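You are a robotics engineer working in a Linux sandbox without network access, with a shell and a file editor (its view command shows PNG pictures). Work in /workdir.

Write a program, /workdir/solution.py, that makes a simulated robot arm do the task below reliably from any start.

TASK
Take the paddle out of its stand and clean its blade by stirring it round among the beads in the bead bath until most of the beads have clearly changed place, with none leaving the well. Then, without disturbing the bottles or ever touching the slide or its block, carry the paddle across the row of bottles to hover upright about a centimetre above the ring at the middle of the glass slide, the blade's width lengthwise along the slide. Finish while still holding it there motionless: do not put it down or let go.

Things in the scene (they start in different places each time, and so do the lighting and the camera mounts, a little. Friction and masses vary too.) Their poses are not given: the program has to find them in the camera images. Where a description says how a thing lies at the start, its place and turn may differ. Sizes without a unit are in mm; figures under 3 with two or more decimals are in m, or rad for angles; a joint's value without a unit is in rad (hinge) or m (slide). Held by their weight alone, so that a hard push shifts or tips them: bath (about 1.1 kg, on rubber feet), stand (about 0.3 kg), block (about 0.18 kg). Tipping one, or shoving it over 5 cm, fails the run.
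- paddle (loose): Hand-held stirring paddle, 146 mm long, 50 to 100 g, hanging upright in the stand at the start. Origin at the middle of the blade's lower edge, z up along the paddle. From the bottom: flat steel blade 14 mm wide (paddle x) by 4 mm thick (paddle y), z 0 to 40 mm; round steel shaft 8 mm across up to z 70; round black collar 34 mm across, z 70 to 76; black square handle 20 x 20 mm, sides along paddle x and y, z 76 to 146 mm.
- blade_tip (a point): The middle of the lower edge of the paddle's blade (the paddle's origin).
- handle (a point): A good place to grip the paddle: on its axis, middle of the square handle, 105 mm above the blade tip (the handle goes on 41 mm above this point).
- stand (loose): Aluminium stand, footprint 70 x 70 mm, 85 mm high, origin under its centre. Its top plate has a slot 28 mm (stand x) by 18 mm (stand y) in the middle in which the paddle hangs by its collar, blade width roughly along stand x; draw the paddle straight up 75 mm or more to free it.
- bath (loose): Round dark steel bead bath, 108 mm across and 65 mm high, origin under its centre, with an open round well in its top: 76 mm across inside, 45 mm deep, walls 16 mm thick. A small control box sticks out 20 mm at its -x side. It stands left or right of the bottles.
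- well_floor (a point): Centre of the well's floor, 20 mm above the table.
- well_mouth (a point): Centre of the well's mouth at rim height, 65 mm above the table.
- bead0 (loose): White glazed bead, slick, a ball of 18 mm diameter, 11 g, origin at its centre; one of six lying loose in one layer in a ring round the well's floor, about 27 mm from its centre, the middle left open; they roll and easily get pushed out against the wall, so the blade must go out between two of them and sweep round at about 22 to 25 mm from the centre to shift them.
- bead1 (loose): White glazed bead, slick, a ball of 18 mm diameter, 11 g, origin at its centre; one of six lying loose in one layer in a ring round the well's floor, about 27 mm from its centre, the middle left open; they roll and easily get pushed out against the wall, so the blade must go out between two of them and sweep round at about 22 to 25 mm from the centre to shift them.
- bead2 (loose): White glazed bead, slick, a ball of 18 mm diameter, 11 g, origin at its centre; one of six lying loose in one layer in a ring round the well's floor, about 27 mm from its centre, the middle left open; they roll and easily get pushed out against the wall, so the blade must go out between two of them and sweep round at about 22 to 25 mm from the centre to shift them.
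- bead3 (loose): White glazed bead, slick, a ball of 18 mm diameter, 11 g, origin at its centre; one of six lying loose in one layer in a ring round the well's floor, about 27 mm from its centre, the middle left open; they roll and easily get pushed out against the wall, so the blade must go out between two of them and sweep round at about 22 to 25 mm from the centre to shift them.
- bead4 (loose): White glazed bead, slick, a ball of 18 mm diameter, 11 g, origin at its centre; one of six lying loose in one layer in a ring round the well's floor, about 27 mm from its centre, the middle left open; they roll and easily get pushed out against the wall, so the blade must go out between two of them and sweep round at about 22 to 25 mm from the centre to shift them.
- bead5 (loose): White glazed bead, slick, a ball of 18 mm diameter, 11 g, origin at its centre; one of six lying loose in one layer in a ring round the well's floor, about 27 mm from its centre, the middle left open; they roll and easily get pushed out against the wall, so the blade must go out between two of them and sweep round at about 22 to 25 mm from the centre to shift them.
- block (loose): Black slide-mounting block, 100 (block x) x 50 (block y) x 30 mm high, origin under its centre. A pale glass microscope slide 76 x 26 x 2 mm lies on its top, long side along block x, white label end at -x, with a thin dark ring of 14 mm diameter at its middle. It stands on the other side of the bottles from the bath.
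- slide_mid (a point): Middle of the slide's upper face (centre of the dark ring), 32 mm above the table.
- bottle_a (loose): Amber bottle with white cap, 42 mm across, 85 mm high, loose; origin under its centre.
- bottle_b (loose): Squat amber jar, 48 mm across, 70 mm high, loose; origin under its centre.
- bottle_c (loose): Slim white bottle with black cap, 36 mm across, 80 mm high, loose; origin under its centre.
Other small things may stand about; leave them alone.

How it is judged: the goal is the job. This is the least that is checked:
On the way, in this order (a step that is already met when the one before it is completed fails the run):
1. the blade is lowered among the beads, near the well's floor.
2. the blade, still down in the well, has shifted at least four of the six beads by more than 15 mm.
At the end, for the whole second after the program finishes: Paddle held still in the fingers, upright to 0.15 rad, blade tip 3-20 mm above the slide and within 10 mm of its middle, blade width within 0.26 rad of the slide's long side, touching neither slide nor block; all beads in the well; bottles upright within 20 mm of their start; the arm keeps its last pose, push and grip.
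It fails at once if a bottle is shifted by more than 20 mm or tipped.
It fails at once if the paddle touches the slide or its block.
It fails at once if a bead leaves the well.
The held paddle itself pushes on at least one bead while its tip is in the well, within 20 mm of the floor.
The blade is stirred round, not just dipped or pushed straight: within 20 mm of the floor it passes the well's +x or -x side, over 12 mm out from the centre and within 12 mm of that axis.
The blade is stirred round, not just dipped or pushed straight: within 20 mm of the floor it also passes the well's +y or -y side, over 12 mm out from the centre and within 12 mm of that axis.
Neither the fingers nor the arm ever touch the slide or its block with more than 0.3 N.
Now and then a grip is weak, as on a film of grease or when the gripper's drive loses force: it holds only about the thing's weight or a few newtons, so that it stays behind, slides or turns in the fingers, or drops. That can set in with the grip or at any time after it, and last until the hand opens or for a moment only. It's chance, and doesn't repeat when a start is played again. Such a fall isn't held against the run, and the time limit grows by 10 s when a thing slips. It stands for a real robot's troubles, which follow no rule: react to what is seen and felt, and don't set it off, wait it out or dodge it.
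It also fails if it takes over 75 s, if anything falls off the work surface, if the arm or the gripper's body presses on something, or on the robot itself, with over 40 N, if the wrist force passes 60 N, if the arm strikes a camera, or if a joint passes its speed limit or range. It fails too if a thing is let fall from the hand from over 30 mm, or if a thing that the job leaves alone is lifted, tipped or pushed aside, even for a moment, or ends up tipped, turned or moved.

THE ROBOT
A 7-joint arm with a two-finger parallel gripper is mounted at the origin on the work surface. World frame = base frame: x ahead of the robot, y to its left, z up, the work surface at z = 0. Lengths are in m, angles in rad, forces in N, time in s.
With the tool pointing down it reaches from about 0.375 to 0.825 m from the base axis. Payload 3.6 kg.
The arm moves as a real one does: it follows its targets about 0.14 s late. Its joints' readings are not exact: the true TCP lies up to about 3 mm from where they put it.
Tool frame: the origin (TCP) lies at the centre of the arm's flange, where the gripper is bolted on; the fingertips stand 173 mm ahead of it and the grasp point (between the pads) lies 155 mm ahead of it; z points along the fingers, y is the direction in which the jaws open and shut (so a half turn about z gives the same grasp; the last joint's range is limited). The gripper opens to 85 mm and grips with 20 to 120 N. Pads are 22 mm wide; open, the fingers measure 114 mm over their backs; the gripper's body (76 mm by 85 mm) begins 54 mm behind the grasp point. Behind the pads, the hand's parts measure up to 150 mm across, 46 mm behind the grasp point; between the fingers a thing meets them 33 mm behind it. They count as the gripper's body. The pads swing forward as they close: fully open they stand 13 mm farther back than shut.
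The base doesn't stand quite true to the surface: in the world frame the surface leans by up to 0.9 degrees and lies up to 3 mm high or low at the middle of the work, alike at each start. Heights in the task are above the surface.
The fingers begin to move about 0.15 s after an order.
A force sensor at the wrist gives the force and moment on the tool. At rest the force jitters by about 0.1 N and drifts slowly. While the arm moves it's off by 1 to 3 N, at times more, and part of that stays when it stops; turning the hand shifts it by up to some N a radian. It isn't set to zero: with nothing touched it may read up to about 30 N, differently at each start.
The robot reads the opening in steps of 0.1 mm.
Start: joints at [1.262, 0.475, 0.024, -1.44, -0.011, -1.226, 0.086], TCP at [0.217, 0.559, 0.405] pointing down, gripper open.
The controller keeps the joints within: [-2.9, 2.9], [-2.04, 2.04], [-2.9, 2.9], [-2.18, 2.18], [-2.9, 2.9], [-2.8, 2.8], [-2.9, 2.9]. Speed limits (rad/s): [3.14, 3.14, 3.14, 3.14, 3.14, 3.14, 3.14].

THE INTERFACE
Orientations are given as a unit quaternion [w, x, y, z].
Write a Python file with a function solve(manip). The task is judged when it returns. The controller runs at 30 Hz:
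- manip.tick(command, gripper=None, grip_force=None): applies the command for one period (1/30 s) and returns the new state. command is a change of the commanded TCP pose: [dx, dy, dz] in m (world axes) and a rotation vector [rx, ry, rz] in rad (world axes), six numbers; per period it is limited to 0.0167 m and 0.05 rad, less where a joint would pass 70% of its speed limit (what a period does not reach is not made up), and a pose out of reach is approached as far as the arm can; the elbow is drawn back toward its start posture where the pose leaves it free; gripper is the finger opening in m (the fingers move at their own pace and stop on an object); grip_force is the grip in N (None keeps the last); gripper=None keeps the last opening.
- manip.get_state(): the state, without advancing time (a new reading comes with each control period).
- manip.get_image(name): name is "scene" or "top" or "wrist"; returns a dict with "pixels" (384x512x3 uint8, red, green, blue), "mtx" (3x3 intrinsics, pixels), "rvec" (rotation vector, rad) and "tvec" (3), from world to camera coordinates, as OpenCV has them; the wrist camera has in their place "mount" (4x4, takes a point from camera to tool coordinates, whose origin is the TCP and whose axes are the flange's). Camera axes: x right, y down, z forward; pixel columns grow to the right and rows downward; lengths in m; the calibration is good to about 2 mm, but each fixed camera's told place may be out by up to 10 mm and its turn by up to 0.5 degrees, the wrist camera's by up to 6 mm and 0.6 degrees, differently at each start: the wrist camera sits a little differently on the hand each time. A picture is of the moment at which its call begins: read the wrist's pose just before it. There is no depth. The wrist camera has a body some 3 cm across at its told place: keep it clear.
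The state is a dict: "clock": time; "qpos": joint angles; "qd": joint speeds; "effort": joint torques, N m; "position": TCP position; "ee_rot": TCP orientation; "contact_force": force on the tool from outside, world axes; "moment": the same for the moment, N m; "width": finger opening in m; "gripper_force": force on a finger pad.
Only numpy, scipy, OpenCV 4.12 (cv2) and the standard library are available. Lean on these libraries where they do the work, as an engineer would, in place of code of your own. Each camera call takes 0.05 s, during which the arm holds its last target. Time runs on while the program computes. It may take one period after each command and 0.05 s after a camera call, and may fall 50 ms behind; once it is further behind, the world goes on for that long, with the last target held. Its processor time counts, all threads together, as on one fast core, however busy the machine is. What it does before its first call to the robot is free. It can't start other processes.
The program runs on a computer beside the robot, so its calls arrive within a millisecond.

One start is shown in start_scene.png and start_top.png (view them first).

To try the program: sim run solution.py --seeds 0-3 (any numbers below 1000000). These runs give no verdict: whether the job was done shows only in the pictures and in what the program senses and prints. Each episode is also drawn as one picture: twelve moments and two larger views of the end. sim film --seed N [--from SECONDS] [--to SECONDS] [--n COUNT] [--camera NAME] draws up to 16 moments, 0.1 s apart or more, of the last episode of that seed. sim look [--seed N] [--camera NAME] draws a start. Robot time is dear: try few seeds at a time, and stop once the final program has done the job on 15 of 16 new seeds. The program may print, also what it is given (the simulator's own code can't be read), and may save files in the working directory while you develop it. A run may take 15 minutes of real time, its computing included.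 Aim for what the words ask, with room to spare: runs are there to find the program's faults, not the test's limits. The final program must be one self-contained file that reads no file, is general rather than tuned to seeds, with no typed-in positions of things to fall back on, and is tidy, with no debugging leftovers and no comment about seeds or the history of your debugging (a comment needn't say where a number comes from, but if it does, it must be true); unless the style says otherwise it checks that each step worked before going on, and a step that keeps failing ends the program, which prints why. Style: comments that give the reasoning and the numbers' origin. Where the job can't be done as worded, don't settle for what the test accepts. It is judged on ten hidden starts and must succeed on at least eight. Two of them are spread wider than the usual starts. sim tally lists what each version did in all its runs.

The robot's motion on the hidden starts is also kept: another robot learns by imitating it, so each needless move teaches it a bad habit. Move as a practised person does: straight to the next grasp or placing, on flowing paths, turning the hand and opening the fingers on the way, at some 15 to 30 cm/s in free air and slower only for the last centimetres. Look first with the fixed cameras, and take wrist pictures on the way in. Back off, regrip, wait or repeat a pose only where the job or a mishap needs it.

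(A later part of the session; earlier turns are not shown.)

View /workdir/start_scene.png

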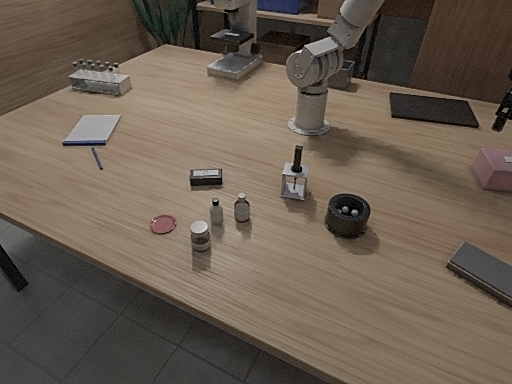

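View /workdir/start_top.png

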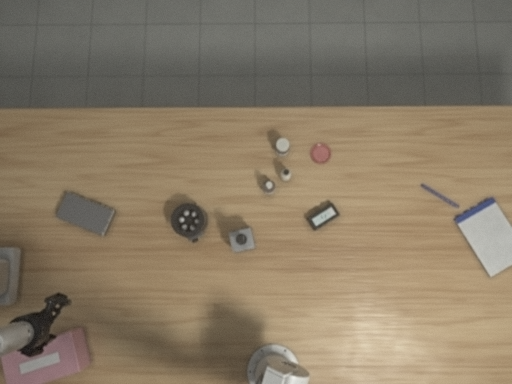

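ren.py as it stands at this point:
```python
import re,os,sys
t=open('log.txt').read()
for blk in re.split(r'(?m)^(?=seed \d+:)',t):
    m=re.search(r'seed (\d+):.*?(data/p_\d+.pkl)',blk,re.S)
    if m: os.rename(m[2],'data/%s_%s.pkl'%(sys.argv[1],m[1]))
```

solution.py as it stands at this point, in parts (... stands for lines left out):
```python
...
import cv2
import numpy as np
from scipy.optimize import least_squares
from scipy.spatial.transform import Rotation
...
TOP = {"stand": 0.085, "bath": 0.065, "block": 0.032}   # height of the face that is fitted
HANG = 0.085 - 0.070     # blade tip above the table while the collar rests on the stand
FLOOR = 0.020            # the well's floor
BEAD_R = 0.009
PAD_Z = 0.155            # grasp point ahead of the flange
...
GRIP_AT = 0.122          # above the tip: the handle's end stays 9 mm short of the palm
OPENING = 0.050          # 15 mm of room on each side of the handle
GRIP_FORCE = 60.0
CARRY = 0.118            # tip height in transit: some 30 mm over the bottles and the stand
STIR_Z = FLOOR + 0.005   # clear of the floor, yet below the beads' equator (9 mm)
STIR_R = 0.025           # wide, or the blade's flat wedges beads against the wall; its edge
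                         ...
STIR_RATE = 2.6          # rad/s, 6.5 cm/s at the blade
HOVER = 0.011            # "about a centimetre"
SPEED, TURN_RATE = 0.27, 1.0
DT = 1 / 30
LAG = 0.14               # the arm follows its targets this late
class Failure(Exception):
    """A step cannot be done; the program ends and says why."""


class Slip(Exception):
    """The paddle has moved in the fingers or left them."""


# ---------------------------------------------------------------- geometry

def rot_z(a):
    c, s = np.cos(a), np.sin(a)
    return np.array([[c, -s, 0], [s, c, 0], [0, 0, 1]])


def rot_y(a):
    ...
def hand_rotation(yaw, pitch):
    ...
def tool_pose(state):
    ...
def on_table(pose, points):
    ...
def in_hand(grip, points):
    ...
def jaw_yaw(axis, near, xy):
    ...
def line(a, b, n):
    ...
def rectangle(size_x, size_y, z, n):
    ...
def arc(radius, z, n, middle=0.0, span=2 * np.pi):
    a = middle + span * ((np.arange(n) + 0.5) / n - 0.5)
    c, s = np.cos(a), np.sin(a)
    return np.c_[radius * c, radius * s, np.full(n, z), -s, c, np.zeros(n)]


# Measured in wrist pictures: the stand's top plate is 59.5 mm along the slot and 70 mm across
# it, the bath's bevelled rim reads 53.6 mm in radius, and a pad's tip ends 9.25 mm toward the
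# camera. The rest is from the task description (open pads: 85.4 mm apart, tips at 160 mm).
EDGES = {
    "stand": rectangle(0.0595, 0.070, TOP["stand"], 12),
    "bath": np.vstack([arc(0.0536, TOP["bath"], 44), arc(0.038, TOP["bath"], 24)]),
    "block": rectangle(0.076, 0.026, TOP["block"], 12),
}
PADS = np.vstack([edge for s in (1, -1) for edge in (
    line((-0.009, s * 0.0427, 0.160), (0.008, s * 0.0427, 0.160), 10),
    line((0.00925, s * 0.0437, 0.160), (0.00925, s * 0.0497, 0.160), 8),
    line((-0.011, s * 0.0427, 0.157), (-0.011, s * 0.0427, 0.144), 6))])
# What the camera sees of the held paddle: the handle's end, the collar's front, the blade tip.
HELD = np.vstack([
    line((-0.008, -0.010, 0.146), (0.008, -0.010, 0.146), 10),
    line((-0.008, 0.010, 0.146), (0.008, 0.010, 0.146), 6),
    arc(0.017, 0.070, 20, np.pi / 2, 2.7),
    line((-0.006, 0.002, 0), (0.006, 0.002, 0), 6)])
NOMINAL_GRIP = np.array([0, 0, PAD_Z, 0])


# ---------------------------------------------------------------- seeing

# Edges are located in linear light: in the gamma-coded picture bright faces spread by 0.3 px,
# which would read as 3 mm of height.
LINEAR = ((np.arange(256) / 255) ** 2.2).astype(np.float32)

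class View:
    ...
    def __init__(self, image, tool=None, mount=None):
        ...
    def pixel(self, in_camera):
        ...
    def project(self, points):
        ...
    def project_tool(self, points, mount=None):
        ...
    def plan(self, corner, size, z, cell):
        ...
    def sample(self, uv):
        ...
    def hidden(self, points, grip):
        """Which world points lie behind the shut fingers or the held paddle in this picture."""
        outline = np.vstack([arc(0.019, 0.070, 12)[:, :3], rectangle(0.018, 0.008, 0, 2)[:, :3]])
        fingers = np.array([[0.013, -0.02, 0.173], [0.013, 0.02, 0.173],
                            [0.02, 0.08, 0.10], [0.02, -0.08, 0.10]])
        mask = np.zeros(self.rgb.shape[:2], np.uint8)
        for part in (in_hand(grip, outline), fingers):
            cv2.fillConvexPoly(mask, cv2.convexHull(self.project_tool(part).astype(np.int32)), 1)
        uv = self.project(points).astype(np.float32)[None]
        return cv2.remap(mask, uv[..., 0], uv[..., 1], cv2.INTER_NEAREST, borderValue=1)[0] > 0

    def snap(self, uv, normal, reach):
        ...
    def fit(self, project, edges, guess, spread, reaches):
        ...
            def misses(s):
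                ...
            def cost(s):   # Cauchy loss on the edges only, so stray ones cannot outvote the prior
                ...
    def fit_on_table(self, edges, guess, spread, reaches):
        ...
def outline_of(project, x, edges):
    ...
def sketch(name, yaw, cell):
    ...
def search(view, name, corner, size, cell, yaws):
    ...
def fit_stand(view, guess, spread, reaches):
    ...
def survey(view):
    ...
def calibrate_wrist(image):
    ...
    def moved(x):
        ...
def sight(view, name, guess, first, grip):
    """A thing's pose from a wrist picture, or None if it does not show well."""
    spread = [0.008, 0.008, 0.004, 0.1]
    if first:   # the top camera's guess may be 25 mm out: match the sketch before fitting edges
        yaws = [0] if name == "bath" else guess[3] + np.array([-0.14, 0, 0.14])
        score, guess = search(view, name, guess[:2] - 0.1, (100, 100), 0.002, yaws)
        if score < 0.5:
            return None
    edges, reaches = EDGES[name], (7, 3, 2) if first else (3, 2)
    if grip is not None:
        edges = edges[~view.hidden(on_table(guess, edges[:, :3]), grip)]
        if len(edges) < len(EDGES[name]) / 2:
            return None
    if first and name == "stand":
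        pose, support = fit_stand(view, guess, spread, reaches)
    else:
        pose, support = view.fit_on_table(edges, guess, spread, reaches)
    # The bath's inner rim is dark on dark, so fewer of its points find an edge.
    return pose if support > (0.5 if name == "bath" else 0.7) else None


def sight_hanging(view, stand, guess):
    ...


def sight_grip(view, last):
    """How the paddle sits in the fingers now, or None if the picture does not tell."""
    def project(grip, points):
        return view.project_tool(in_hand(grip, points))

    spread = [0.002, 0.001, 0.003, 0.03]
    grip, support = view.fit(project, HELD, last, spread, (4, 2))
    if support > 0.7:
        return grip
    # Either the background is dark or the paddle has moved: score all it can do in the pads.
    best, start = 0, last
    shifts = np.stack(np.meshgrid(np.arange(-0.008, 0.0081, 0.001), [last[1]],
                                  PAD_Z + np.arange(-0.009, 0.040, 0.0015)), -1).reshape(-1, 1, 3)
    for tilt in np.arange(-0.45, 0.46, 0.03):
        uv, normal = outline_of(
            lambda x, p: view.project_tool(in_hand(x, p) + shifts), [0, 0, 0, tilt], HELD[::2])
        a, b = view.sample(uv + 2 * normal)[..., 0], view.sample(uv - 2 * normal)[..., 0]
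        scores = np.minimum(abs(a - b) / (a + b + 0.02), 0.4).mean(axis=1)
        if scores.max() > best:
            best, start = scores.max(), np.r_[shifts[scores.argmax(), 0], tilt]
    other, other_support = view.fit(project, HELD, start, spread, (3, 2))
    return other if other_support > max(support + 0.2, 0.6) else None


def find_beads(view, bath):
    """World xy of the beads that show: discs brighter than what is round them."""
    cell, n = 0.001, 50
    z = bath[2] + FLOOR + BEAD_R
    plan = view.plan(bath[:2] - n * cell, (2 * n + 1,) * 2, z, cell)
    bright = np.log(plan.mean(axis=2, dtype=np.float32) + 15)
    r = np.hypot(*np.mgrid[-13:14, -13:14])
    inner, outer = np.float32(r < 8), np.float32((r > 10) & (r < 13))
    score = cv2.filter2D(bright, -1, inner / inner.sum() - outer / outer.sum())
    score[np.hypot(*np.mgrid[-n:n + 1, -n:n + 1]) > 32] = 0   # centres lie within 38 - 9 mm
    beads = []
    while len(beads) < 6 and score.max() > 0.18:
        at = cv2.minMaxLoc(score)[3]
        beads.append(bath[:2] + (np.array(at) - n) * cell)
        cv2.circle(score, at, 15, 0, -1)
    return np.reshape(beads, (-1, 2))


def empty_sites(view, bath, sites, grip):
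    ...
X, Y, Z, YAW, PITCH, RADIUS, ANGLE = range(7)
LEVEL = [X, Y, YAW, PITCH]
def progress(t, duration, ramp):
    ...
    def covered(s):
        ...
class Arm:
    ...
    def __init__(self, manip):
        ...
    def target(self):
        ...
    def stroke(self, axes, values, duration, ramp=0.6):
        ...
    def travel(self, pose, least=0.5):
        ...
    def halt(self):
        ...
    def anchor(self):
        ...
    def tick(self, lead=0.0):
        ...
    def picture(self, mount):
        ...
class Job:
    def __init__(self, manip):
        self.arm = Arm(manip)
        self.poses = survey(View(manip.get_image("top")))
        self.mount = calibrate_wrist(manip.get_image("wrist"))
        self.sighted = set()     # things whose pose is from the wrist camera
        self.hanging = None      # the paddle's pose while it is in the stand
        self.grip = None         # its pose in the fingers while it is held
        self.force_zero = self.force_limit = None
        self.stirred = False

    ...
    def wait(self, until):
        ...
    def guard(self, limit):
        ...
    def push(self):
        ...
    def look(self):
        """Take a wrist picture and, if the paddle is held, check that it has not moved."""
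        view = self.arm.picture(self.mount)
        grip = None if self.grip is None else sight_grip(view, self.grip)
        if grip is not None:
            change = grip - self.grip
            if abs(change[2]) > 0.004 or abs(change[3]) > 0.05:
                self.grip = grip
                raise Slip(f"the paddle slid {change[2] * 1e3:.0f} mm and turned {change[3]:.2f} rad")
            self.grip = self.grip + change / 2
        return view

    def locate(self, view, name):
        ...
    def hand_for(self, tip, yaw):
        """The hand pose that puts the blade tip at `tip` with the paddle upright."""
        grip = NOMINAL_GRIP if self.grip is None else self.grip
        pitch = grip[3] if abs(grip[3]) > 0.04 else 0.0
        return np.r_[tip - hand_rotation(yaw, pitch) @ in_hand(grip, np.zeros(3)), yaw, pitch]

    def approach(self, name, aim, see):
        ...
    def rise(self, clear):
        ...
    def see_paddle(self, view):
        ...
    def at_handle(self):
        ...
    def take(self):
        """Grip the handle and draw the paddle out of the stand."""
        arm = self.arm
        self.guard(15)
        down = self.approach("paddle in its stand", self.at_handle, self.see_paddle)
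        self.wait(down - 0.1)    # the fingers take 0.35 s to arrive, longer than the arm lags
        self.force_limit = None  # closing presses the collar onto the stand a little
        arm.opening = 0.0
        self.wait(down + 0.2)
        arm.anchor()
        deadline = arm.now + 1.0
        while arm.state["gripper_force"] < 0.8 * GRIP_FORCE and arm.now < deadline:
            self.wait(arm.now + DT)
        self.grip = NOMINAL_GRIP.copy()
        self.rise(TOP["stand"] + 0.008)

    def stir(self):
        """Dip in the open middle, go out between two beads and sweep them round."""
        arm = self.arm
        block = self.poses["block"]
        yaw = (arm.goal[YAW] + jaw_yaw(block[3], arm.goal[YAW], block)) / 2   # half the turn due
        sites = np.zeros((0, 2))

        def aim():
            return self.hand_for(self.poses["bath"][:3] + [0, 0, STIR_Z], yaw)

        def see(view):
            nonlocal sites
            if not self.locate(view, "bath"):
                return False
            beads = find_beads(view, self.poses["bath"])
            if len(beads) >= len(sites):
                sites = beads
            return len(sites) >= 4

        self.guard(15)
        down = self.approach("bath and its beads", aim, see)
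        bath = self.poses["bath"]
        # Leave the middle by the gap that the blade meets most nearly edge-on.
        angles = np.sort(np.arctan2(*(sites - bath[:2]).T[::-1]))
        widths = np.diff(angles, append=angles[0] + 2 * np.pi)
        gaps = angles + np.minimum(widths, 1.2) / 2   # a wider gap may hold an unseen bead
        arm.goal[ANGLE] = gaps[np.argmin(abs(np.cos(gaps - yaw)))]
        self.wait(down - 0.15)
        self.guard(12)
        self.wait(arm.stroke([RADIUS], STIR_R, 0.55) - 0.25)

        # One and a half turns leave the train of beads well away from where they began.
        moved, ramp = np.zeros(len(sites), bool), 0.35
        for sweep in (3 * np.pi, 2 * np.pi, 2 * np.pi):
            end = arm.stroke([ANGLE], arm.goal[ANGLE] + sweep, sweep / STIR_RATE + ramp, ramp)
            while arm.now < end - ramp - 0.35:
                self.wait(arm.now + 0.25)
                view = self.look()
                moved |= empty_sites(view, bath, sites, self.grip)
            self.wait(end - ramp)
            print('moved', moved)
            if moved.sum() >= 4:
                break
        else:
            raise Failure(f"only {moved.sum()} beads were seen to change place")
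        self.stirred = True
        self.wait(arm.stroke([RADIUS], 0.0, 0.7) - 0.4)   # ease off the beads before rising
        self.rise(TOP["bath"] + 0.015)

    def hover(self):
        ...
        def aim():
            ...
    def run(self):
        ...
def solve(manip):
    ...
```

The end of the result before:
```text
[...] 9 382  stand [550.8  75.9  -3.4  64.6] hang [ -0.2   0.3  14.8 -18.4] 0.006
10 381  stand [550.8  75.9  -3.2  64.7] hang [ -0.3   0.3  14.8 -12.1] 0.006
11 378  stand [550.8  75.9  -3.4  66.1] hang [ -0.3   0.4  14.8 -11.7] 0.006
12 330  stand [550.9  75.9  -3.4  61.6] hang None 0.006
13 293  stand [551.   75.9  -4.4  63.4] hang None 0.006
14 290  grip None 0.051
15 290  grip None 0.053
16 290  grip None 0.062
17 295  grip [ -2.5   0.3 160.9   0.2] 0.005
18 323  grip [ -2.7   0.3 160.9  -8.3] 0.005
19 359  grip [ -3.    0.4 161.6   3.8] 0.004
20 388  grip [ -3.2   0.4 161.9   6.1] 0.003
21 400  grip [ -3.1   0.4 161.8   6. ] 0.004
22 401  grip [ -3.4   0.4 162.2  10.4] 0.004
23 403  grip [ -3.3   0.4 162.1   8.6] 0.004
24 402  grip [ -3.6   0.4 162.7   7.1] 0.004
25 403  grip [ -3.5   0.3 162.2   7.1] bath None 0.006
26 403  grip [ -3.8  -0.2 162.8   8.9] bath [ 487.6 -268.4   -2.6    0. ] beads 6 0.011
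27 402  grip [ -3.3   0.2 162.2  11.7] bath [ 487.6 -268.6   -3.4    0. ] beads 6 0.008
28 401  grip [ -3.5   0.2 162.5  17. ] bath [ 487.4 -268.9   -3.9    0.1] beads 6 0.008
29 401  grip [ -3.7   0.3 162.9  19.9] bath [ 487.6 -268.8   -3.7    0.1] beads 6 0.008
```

```bash
cd /workdir; cat > t8.py <<'E'
from solution import *
import pickle,time,sys
np.set_printoptions(precision=1,suppress=True,linewidth=200)
rows=[]
for s in (0,1,4,6):
    r=pickle.load(open(f'data/n1_{s}.pkl','rb')); poses=survey(View(r['pics'][0][1])); P=[p for p in r['pics'] if p[2]=='wrist']; M=calibrate_wrist(P[0][1])
    V=[View(w,tool_pose(st),M) for st,w,_ in P]
    p=sight(V[9],'stand',poses['stand'],True,None); p=sight(V[12],'stand',p,False,None); h=sight_hanging(V[11],p,p)
    T=V[14].tool; g=np.r_[T[:3,:3].T@(h[:3]+[0,0,GRIP_AT]-T[:3,3]),0]; g[1]=0; print(s,p*1e3,g*1e3)
    for i in (23,57,58):
        v=V[i]; uv,n=outline_of(lambda g,p:v.project_tool(in_hand(g,p)),g,HELD); f,c=v.snap(uv,n,4); d=((f-uv)*n).sum(1)
        print('  far',np.median(d[:10]).round(2),'near',np.median(d[10:16]).round(2),'collar',d[16:36],'tip',np.median(d[36:]).round(2),n[[0,10,26,38],1])
    b=sight(V[27],'bath',poses['bath'],True,g); b=sight(V[33],'bath',b,False,g); row=[]
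    for i in (28,32,36,38,40,42,44,46,48,52):
        pl=V[i].plan(b[:2]-.05,(101,101),b[2]+.029,.001).copy()
        G=np.stack(np.meshgrid(np.arange(101),np.arange(101)),-1).reshape(-1,2)*.001+b[:2]-.05
        hid=V[i].hidden(np.c_[G,np.full(len(G),b[2]+.029)],g).reshape(101,101); pl[hid,2]+=50
        pl=cv2.resize(pl[...,::-1],None,fx=2,fy=2)
        for q in find_beads(V[i],b): cv2.circle(pl,tuple(((q-b[:2]+.05)*2000).astype(int)),3,(0,0,255),-1)
        row.append(pl)
    rows.append(np.hstack(row))
cv2.imwrite('v.png',np.vstack(rows))
E
python3 t8.py
```

View /workdir/v.png

```text
0 [471.8  88.   -4.9 201.2] [ -1.5   0.  158.4   0. ]
  far 0.86 near -0.53 collar [0.5 1.2 0.9 1.1 0.8 1.1 1.4 1.2 0.9 1.4 1.2 1.1 1.4 1.3 1.  0.9 1.3 1.  1.1 0.9] tip 2.14 [-1. -1.  1. -1.]
  far 0.91 near 1.13 collar [0.5 1.  1.2 1.2 0.9 1.2 1.3 1.1 0.9 1.2 1.6 0.8 1.3 1.2 1.3 1.3 1.4 1.2 1.  0.9] tip -1.11 [-1. -1.  1. -1.]
  far 0.89 near 1.28 collar [0.8 0.9 0.9 1.2 1.  1.2 1.3 1.1 1.  1.9 1.8 1.6 1.8 1.5 1.4 1.3 1.7 1.5 1.  1. ] tip -1.21 [-1. -1.  1. -1.]
1 [ 545.9  -42.5   -4.8 -159. ] [ -0.3   0.  157.9   0. ]
  far 0.38 near -1.87 collar [0.5 0.7 0.9 1.1 0.8 1.  1.4 1.1 0.9 1.3 1.5 1.  1.2 1.3 1.  1.  1.3 1.3 1.  0.7] tip -0.73 [-1. -1.  1. -1.]
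  far 0.27 near -1.75 collar [0.5 0.9 1.2 1.3 0.9 1.3 1.4 1.2 1.4 1.6 1.7 1.3 1.3 1.5 1.2 1.2 1.4 1.3 1.1 0.7] tip -0.74 [-1. -1.  1. -1.]
  far 0.26 near -0.94 collar [0.6 0.8 1.2 1.3 0.9 1.3 1.4 1.2 1.2 1.8 1.6 1.5 1.5 1.6 1.3 1.1 1.4 1.4 0.9 0.6] tip -0.75 [-1. -1.  1. -1.]
4 [491.6  60.4  -2.5  13.7] [  0.6   0.  155.8   0. ]
  far 2.62 near -0.12 collar [ 0.7  1.1  1.6  1.6  1.4  1.6  2.   1.8  1.5 -2.2 -2.2 -2.7  1.9  1.9  1.8  1.5  1.8  1.7  1.4  1.2] tip -0.21 [-1. -1.  1. -1.]
  far 2.57 near -2.21 collar [ 0.6  0.8  1.3  1.5  1.4  1.8  2.   1.7  1.5 -2.6 -2.7 -3.2  1.9  1.8  1.7  1.4  1.5  1.5  1.1  1. ] tip -1.49 [-1. -1.  1. -1.]
  far 2.46 near -1.83 collar [ 0.8  0.7  1.7  2.   1.5  2.   2.1  1.8  1.6 -2.6 -2.5 -2.9 -3.4  1.8  1.8  1.4  1.8  1.8  1.2  1.1] tip -1.73 [-1. -1.  1. -1.]
6 [550.9  75.9  -3.4  61.5] [ -0.4   0.  157.    0. ]
  far 2.14 near -0.12 collar [0.6 1.  1.3 1.3 1.  1.3 1.5 1.2 1.  1.7 1.5 1.4 1.6 1.8 1.6 1.4 1.7 1.6 1.2 1.2] tip 1.7 [-1. -1.  1. -1.]
  far 2.14 near -2.38 collar [0.5 0.8 1.6 1.7 1.3 1.2 1.5 1.5 1.1 1.4 1.4 1.2 1.5 1.8 1.7 1.7 1.9 1.7 1.3 1.2] tip -0.79 [-1. -1.  1. -1.]
  far 2.0 near -2.9 collar [0.3 0.7 1.4 1.7 1.7 1.5 1.6 1.3 1.2 1.8 1.9 1.5 1.7 1.8 1.6 1.7 1.8 1.7 1.4 1.3] tip -1.03 [-1. -1.  1. -1.]
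```

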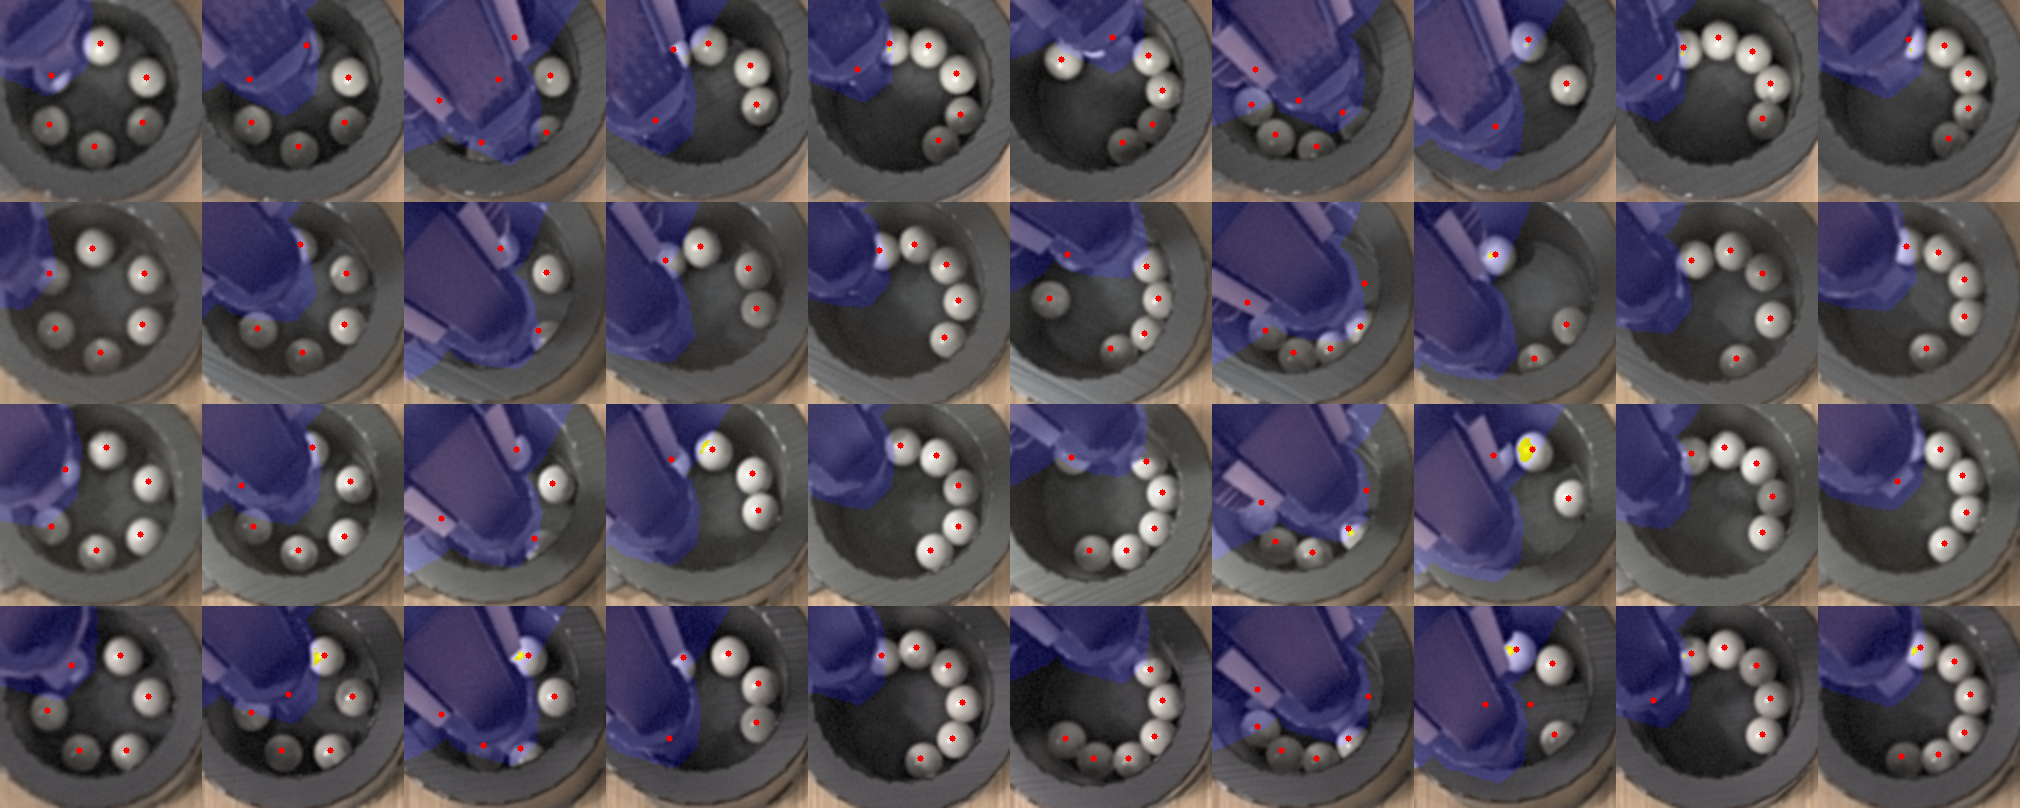

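```bash
cd /workdir; python3 - <<'E'
s=open('solution.py').read()
def rep(a,b):
    global s
    assert s.count(a)==1,(s.count(a),a); s=s.replace(a,b)
def between(a,b,new):
    global s
    i=s.index(a); j=s.index(b,i); s=s[:i]+new+s[j:]
between("# What the camera sees of the held","NOMINAL_GRIP",'''# What the camera sees of the held paddle: the handle's end, the collar's front and the blade
# tip, each drawn in by the half millimetre that its bevel takes off the outline.
HELD = np.vstack([
    line((-0.008, -0.0096, 0.1456), (0.008, -0.0096, 0.1456), 12),
    arc(0.0166, 0.0705, 20, np.pi / 2, 2.7),
    line((-0.006, 0.0015, 0), (0.006, 0.0015, 0), 6)])
''')
rep("arc(0.019, 0.070, 12)[:, :3], rectangle(0.018, 0.008, 0, 2)","arc(0.018, 0.070, 16)[:, :3], rectangle(0.018, 0.006, 0, 2)")
rep("[[0.013, -0.02, 0.173], [0.013, 0.02, 0.173],","[[0.011, -0.02, 0.173], [0.011, 0.02, 0.173],")
rep("""        uv = self.project(points).astype(np.float32)[None]
        return cv2.remap(mask, uv[..., 0], uv[..., 1], cv2.INTER_NEAREST, borderValue=1)[0] > 0
""","""        uv = self.project(points).astype(np.float32).reshape(-1, points.shape[-2], 2)
        behind = cv2.remap(mask, uv[..., 0], uv[..., 1], cv2.INTER_NEAREST, borderValue=1)
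        return behind.reshape(points.shape[:-1]) > 0
""")
rep("""    if grip is not None:
        edges = edges[~view.hidden(on_table(guess, edges[:, :3]), grip)]
        if len(edges) < len(EDGES[name]) / 2:
            return None
""","""    if name == "bath":   # where the outer wall shows, it blurs the rim's outline
        points = on_table(guess, edges[:, :3])
        outward = (points - guess[:3])[:, :2]
        facing = (outward * (view.eye - points)[:, :2]).sum(axis=1) > -0.010 * 0.054
        edges = edges[~(facing & (np.linalg.norm(outward, axis=1) > 0.05))]
    if grip is not None:
        edges = edges[~view.hidden(on_table(guess, edges[:, :3]), grip)]
        if len(edges) < 0.4 * len(EDGES[name]):
            return None
""")
between("    spread = [0.002, 0.001, 0.003, 0.03]","    # Either the background",'''    # The camera looks along the paddle and cannot tell sliding from a sideways shift, but
    # weight and beads make it slide or turn, so the sideways place is held nearly fixed.
    spread = [0.0002, 0.001, 0.003, 0.03]
    grip, support = view.fit(project, HELD, last, spread, (4, 2))
    if support > 0.75:
        return grip
''')
between("    shifts = np.stack(","    for tilt in",'''    shifts = np.stack(np.meshgrid(last[0] + np.arange(-0.004, 0.0041, 0.002), [last[1]],
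                                  PAD_Z + np.arange(-0.009, 0.040, 0.001)), -1).reshape(-1, 1, 3)
''')
rep("view.fit(project, HELD, start, spread, (3, 2))","view.fit(project, HELD, start, [0.001] + spread[1:], (3, 2))")
rep("max(support + 0.2, 0.6)","max(support + 0.25, 0.7)")
between("def find_beads","# ------------",'''def find_beads(view, bath, grip):
    """The beads that show, as xy from the well's centre, and a map of where one would show.

    Beads are discs brighter than what is round them in a map of their plane, 1 mm a cell.
    """
    n, z = 50, bath[2] + FLOOR + BEAD_R
    plan = view.plan(bath[:2] - n * 0.001, (2 * n + 1,) * 2, z, 0.001)
    r = np.hypot(*np.mgrid[-13:14, -13:14])
    inner, outer = np.float32(r < 8), np.float32((r > 10) & (r < 13))
    score = cv2.filter2D(np.log(plan.mean(axis=2, dtype=np.float32) + 15), -1,
                         inner / inner.sum() - outer / outer.sum())
    xy = np.dstack(np.meshgrid(*[np.arange(-n, n + 1) * 0.001] * 2))
    points = np.dstack([bath[:2] + xy, np.full(score.shape, z)])
    rays = view.eye - points
    at_rim = xy + rays[..., :2] * (TOP["bath"] - FLOOR - BEAD_R) / rays[..., 2:]
    shows = ~view.hidden(points, grip) & (np.linalg.norm(at_rim, axis=2) < 0.038)
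    score[~shows | (np.linalg.norm(xy, axis=2) > 0.032)] = 0   # centres are within 38 - 9 mm
    beads = []
    while len(beads) < 6 and score.max() > 0.2:
        column, row = cv2.minMaxLoc(score)[3]
        beads.append(xy[row, column])
        cv2.circle(score, (column, row), 15, 0, -1)
    return np.reshape(beads, (-1, 2)), shows


def empty_sites(view, bath, sites, grip):
    """Which of the beads' first places are in view with no bead within a bead's width."""
    beads, shows = find_beads(view, bath, grip)
    column, row = np.rint(sites.T * 1000).astype(int) + len(shows) // 2
    in_view = cv2.blur(np.float32(shows), (11, 11))[row, column] > 0.7
    gaps = np.linalg.norm(sites[:, None] - beads, axis=2)
    return in_view & (gaps > 2 * BEAD_R).all(axis=1)


''')
rep('find_beads(view, self.poses["bath"])','find_beads(view, self.poses["bath"], self.grip)[0]')
rep("np.arctan2(*(sites - bath[:2]).T[::-1])","np.arctan2(sites[:, 1], sites[:, 0])")
rep("        self.grip = None         # its pose in the fingers while it is held\n","        self.grip = None         # its pose in the fingers while it is held\n        self.settled = None      # that pose when it was gripped or last stopped slipping\n")
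between("        grip = None if self.grip is None else sight_grip","        return view",'''        grip = None if self.grip is None else sight_grip(view, self.settled)
        if grip is not None:
            change = grip - self.settled
            if abs(change[2]) > 0.004 or abs(change[3]) > 0.05:
                self.grip = self.settled = grip
                raise Slip(f"the paddle slid {change[2] * 1e3:.0f} mm and turned {change[3]:.2f} rad")
            self.grip = self.grip + (grip - self.grip) / 3
''')
rep("        self.grip = NOMINAL_GRIP.copy()\n","""        tool = tool_pose(arm.state)
        handle = (self.hanging[:3] + [0, 0, GRIP_AT] - tool[:3, 3]) @ tool[:3, :3]
        self.grip = self.settled = np.array([handle[0], 0, handle[2], 0])
""")
open('solution.py','w').write(s)
E
cat > go.sh <<'E'
#!/bin/bash
cd /workdir; cat solution.py ${3:-/dev/null} rec_tail.py > dev.py; sim run dev.py --seeds $1 > log.txt; grep -v -e drawn -e "data/p_" -e printed: log.txt | sed 's/peaks (.*limit)://'; python3 ren.py $2
E
chmod +x go.sh; ./go.sh 0-3 a
cat > plot.py <<'E'
import pickle,sys,cv2,numpy as np
rows=[]
for f in sys.argv[1:]:
    r=pickle.load(open(f'data/{f}.pkl','rb')); L=r['log']; t=np.array([l[0]['clock'] for l in L]); P=np.array([l[0]['position'] for l in L]); F=np.array([l[0]['contact_force'] for l in L]); F-=F[0]
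    im=np.full((330,1900,3),255,'uint8'); sx=1900/max(t[-1],20)
    def pl(y,c,x=t): cv2.polylines(im,[np.c_[x*sx,320-y].astype('int32')],False,c,1,cv2.LINE_AA)
    for k in range(60): cv2.line(im,(int(k*sx),0),(int(k*sx),330),(220,220,220))
    for k in range(0,330,80): cv2.line(im,(0,320-k),(1900,320-k),(220,220,220))
    v=np.diff(P,axis=0)/np.diff(t)[:,None]
    pl(np.linalg.norm(v,axis=1)*800,(0,0,0),t[1:]); pl((P[:,2]-.28)*2000,(255,0,0))
    for k,c in enumerate([(0,0,255),(0,160,0),(255,0,255)]): pl(160+F[:,k]*8,c)
    pl(np.array([l[0]['gripper_force'] for l in L]),(0,160,200))
    cv2.putText(im,f,(5,20),0,.6,(0,0,0)); rows.append(im)
cv2.imwrite('v.png',np.vstack(rows))
E
python3 plot.py a_0 a_1 a_2 a_3
```

View /workdir/v.png

```text
seed 0: ran (17.85 s, 0.05 s of it while the program computed)
   {'wrist_N': 9.31, 'joint_speed': 0.34}
    moved [ True  True  True  True  True False]
    holding the blade 10.7 mm above the slide, 0.4 mm from the ring's centre
seed 1: ran (19.28 s, 0.07 s of it while the program computed)
   {'wrist_N': 12.37, 'joint_speed': 0.44}
    moved [False  True False False  True  True]
    moved [False  True  True False  True  True]
    holding the blade 10.0 mm above the slide, 0.7 mm from the ring's centre
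seed 2: ran (17.19 s, 0.06 s of it while the program computed)
   {'wrist_N': 11.34, 'joint_speed': 0.42}
    moved [ True False  True  True  True False]
    holding the blade 10.0 mm above the slide, 1.8 mm from the ring's centre
seed 3: ran (17.32 s, 0.06 s of it while the program computed)
   {'wrist_N': 5.8, 'joint_speed': 0.43}
    moved [ True  True  True False False  True]
    holding the blade 8.4 mm above the slide, 2.7 mm from the ring's centre
4 run
```

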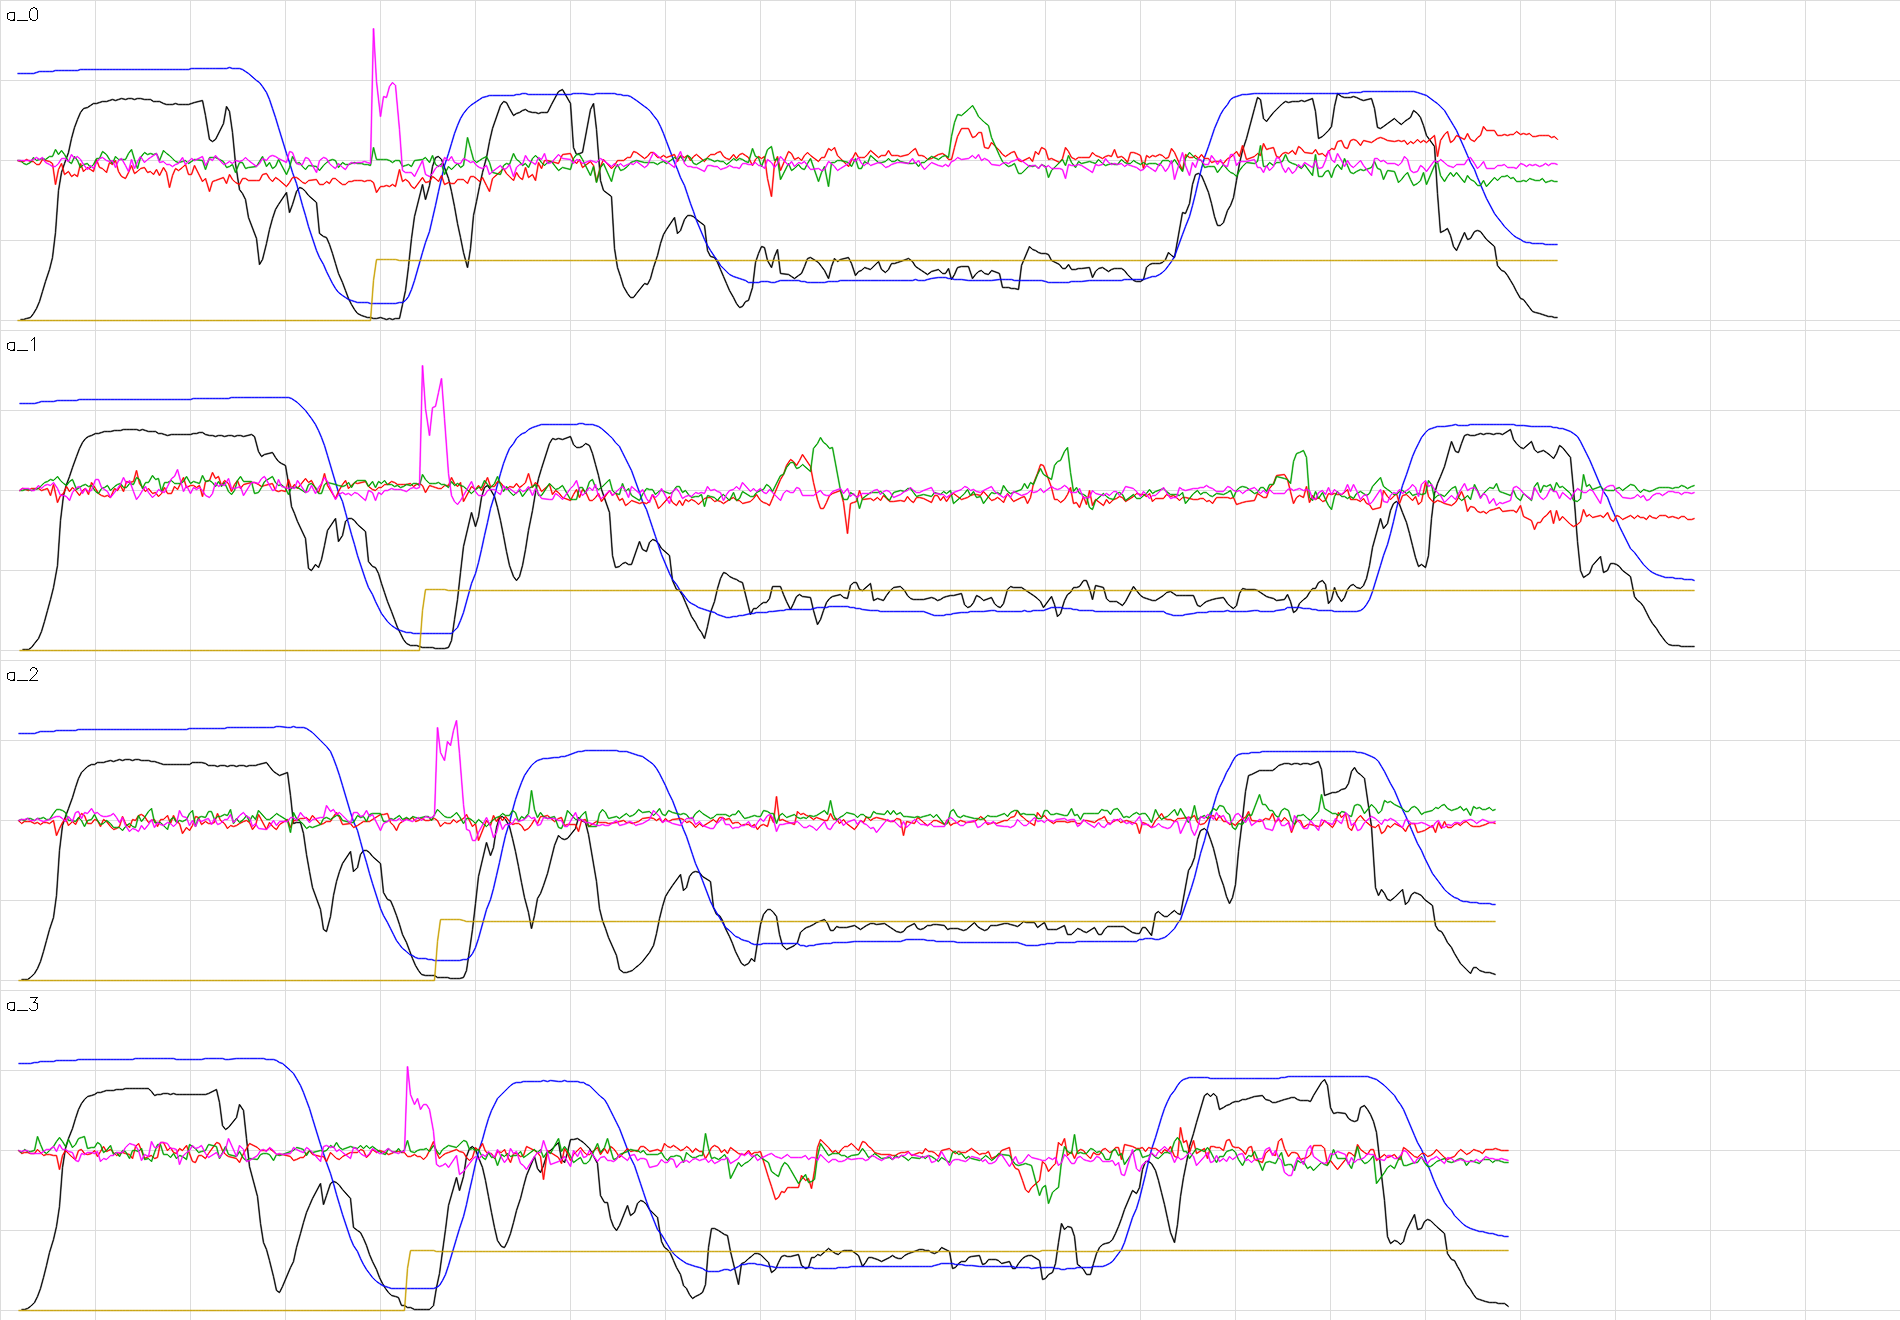

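```bash
cd /workdir; cat > t9.py <<'E'
from solution import *
import pickle,sys
np.set_printoptions(precision=1,suppress=True,linewidth=200)
ims=[]
for f in sys.argv[1:]:
    r=pickle.load(open(f'data/{f}.pkl','rb')); poses=survey(View(r['pics'][0][1])); P=[p for p in r['pics'] if p[2]=='wrist']; M=calibrate_wrist(P[0][1]); b=poses['bath']; B=[]
    for st,w,_ in P:
        if np.linalg.norm(st['position'][:2]-b[:2])<.04 and st['width']<.03:
            p=sight(View(w,tool_pose(st),M),'bath',b,not B,NOMINAL_GRIP)
            if p is not None: b=p;B.append(np.r_[st['position'][2],p[:3]])
    B=np.array(B); b0=B[B[:,0]<.33][0,1:]; print(f,'bath z',B[:5,3]*1e3,'moved',(B[-3:,1:3].mean(0)-b0[:2])*1e3,'floor gap',((B[B[:,0]<.31,0]-.279-np.median(B[B[:,0]<.31,3])-.02)*1e3)[[1,5,9]])
    L=[l[0] for l in r['log'] if np.linalg.norm(l[0]['position'][:2]-b[:2])<.04 and l[0]['position'][2]<.31]; f0=np.median([s['contact_force'] for s in L],0)
    for s in L[::2]:
        R=tool_pose(s)[:3,:3]; yaw=np.arctan2(R[1,0],R[0,0]); d=s['position']+R[:,2]*.277-b0; a=np.arctan2(d[1],d[0]); F=rot_z(-a)@(s['contact_force']-f0)
        if np.hypot(*F[:2])>2.5: print('  %.2f ang %.0f r %.1f'%(s['clock'],np.degrees(a-yaw)%360,np.hypot(*d[:2])*1e3),F)
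    k=[(np.hypot(*(st['contact_force']-f0)[:2]),i) for i,(st,w,_) in enumerate(P) if L[0]['clock']<st['clock']<L[-1]['clock']]
    i=max(k)[1]; ims.append(np.hstack([cv2.resize((255*(P[j][1]['pixels'][100:280,170:350,::-1]/255)**.7).astype('uint8'),None,fx=2,fy=2) for j in range(i-2,i+3)]))
cv2.imwrite('v.png',np.vstack(ims))
E
python3 t9.py a_0 a_1 a_3
```

View /workdir/v.png

```text
Traceback (most recent call last):
  File "/workdir/t9.py", line 11, in <module>
    B=np.array(B); b0=B[B[:,0]<.33][0,1:]; print(f,'bath z',B[:5,3]*1e3,'moved',(B[-3:,1:3].mean(0)-b0[:2])*1e3,'floor gap',((B[B[:,0]<.31,0]-.279-np.median(B[B[:,0]<.31,3])-.02)*1e3)[[1,5,9]])
                                                                                                                            ~~~~~~~~~~~~~~~~~~~~~~~~~~~~~~~~~~~~~~~~~~~~~~~~~~~~~~~~~~~^^^^^^^^^
IndexError: index 5 is out of bounds for axis 0 with size 5
```

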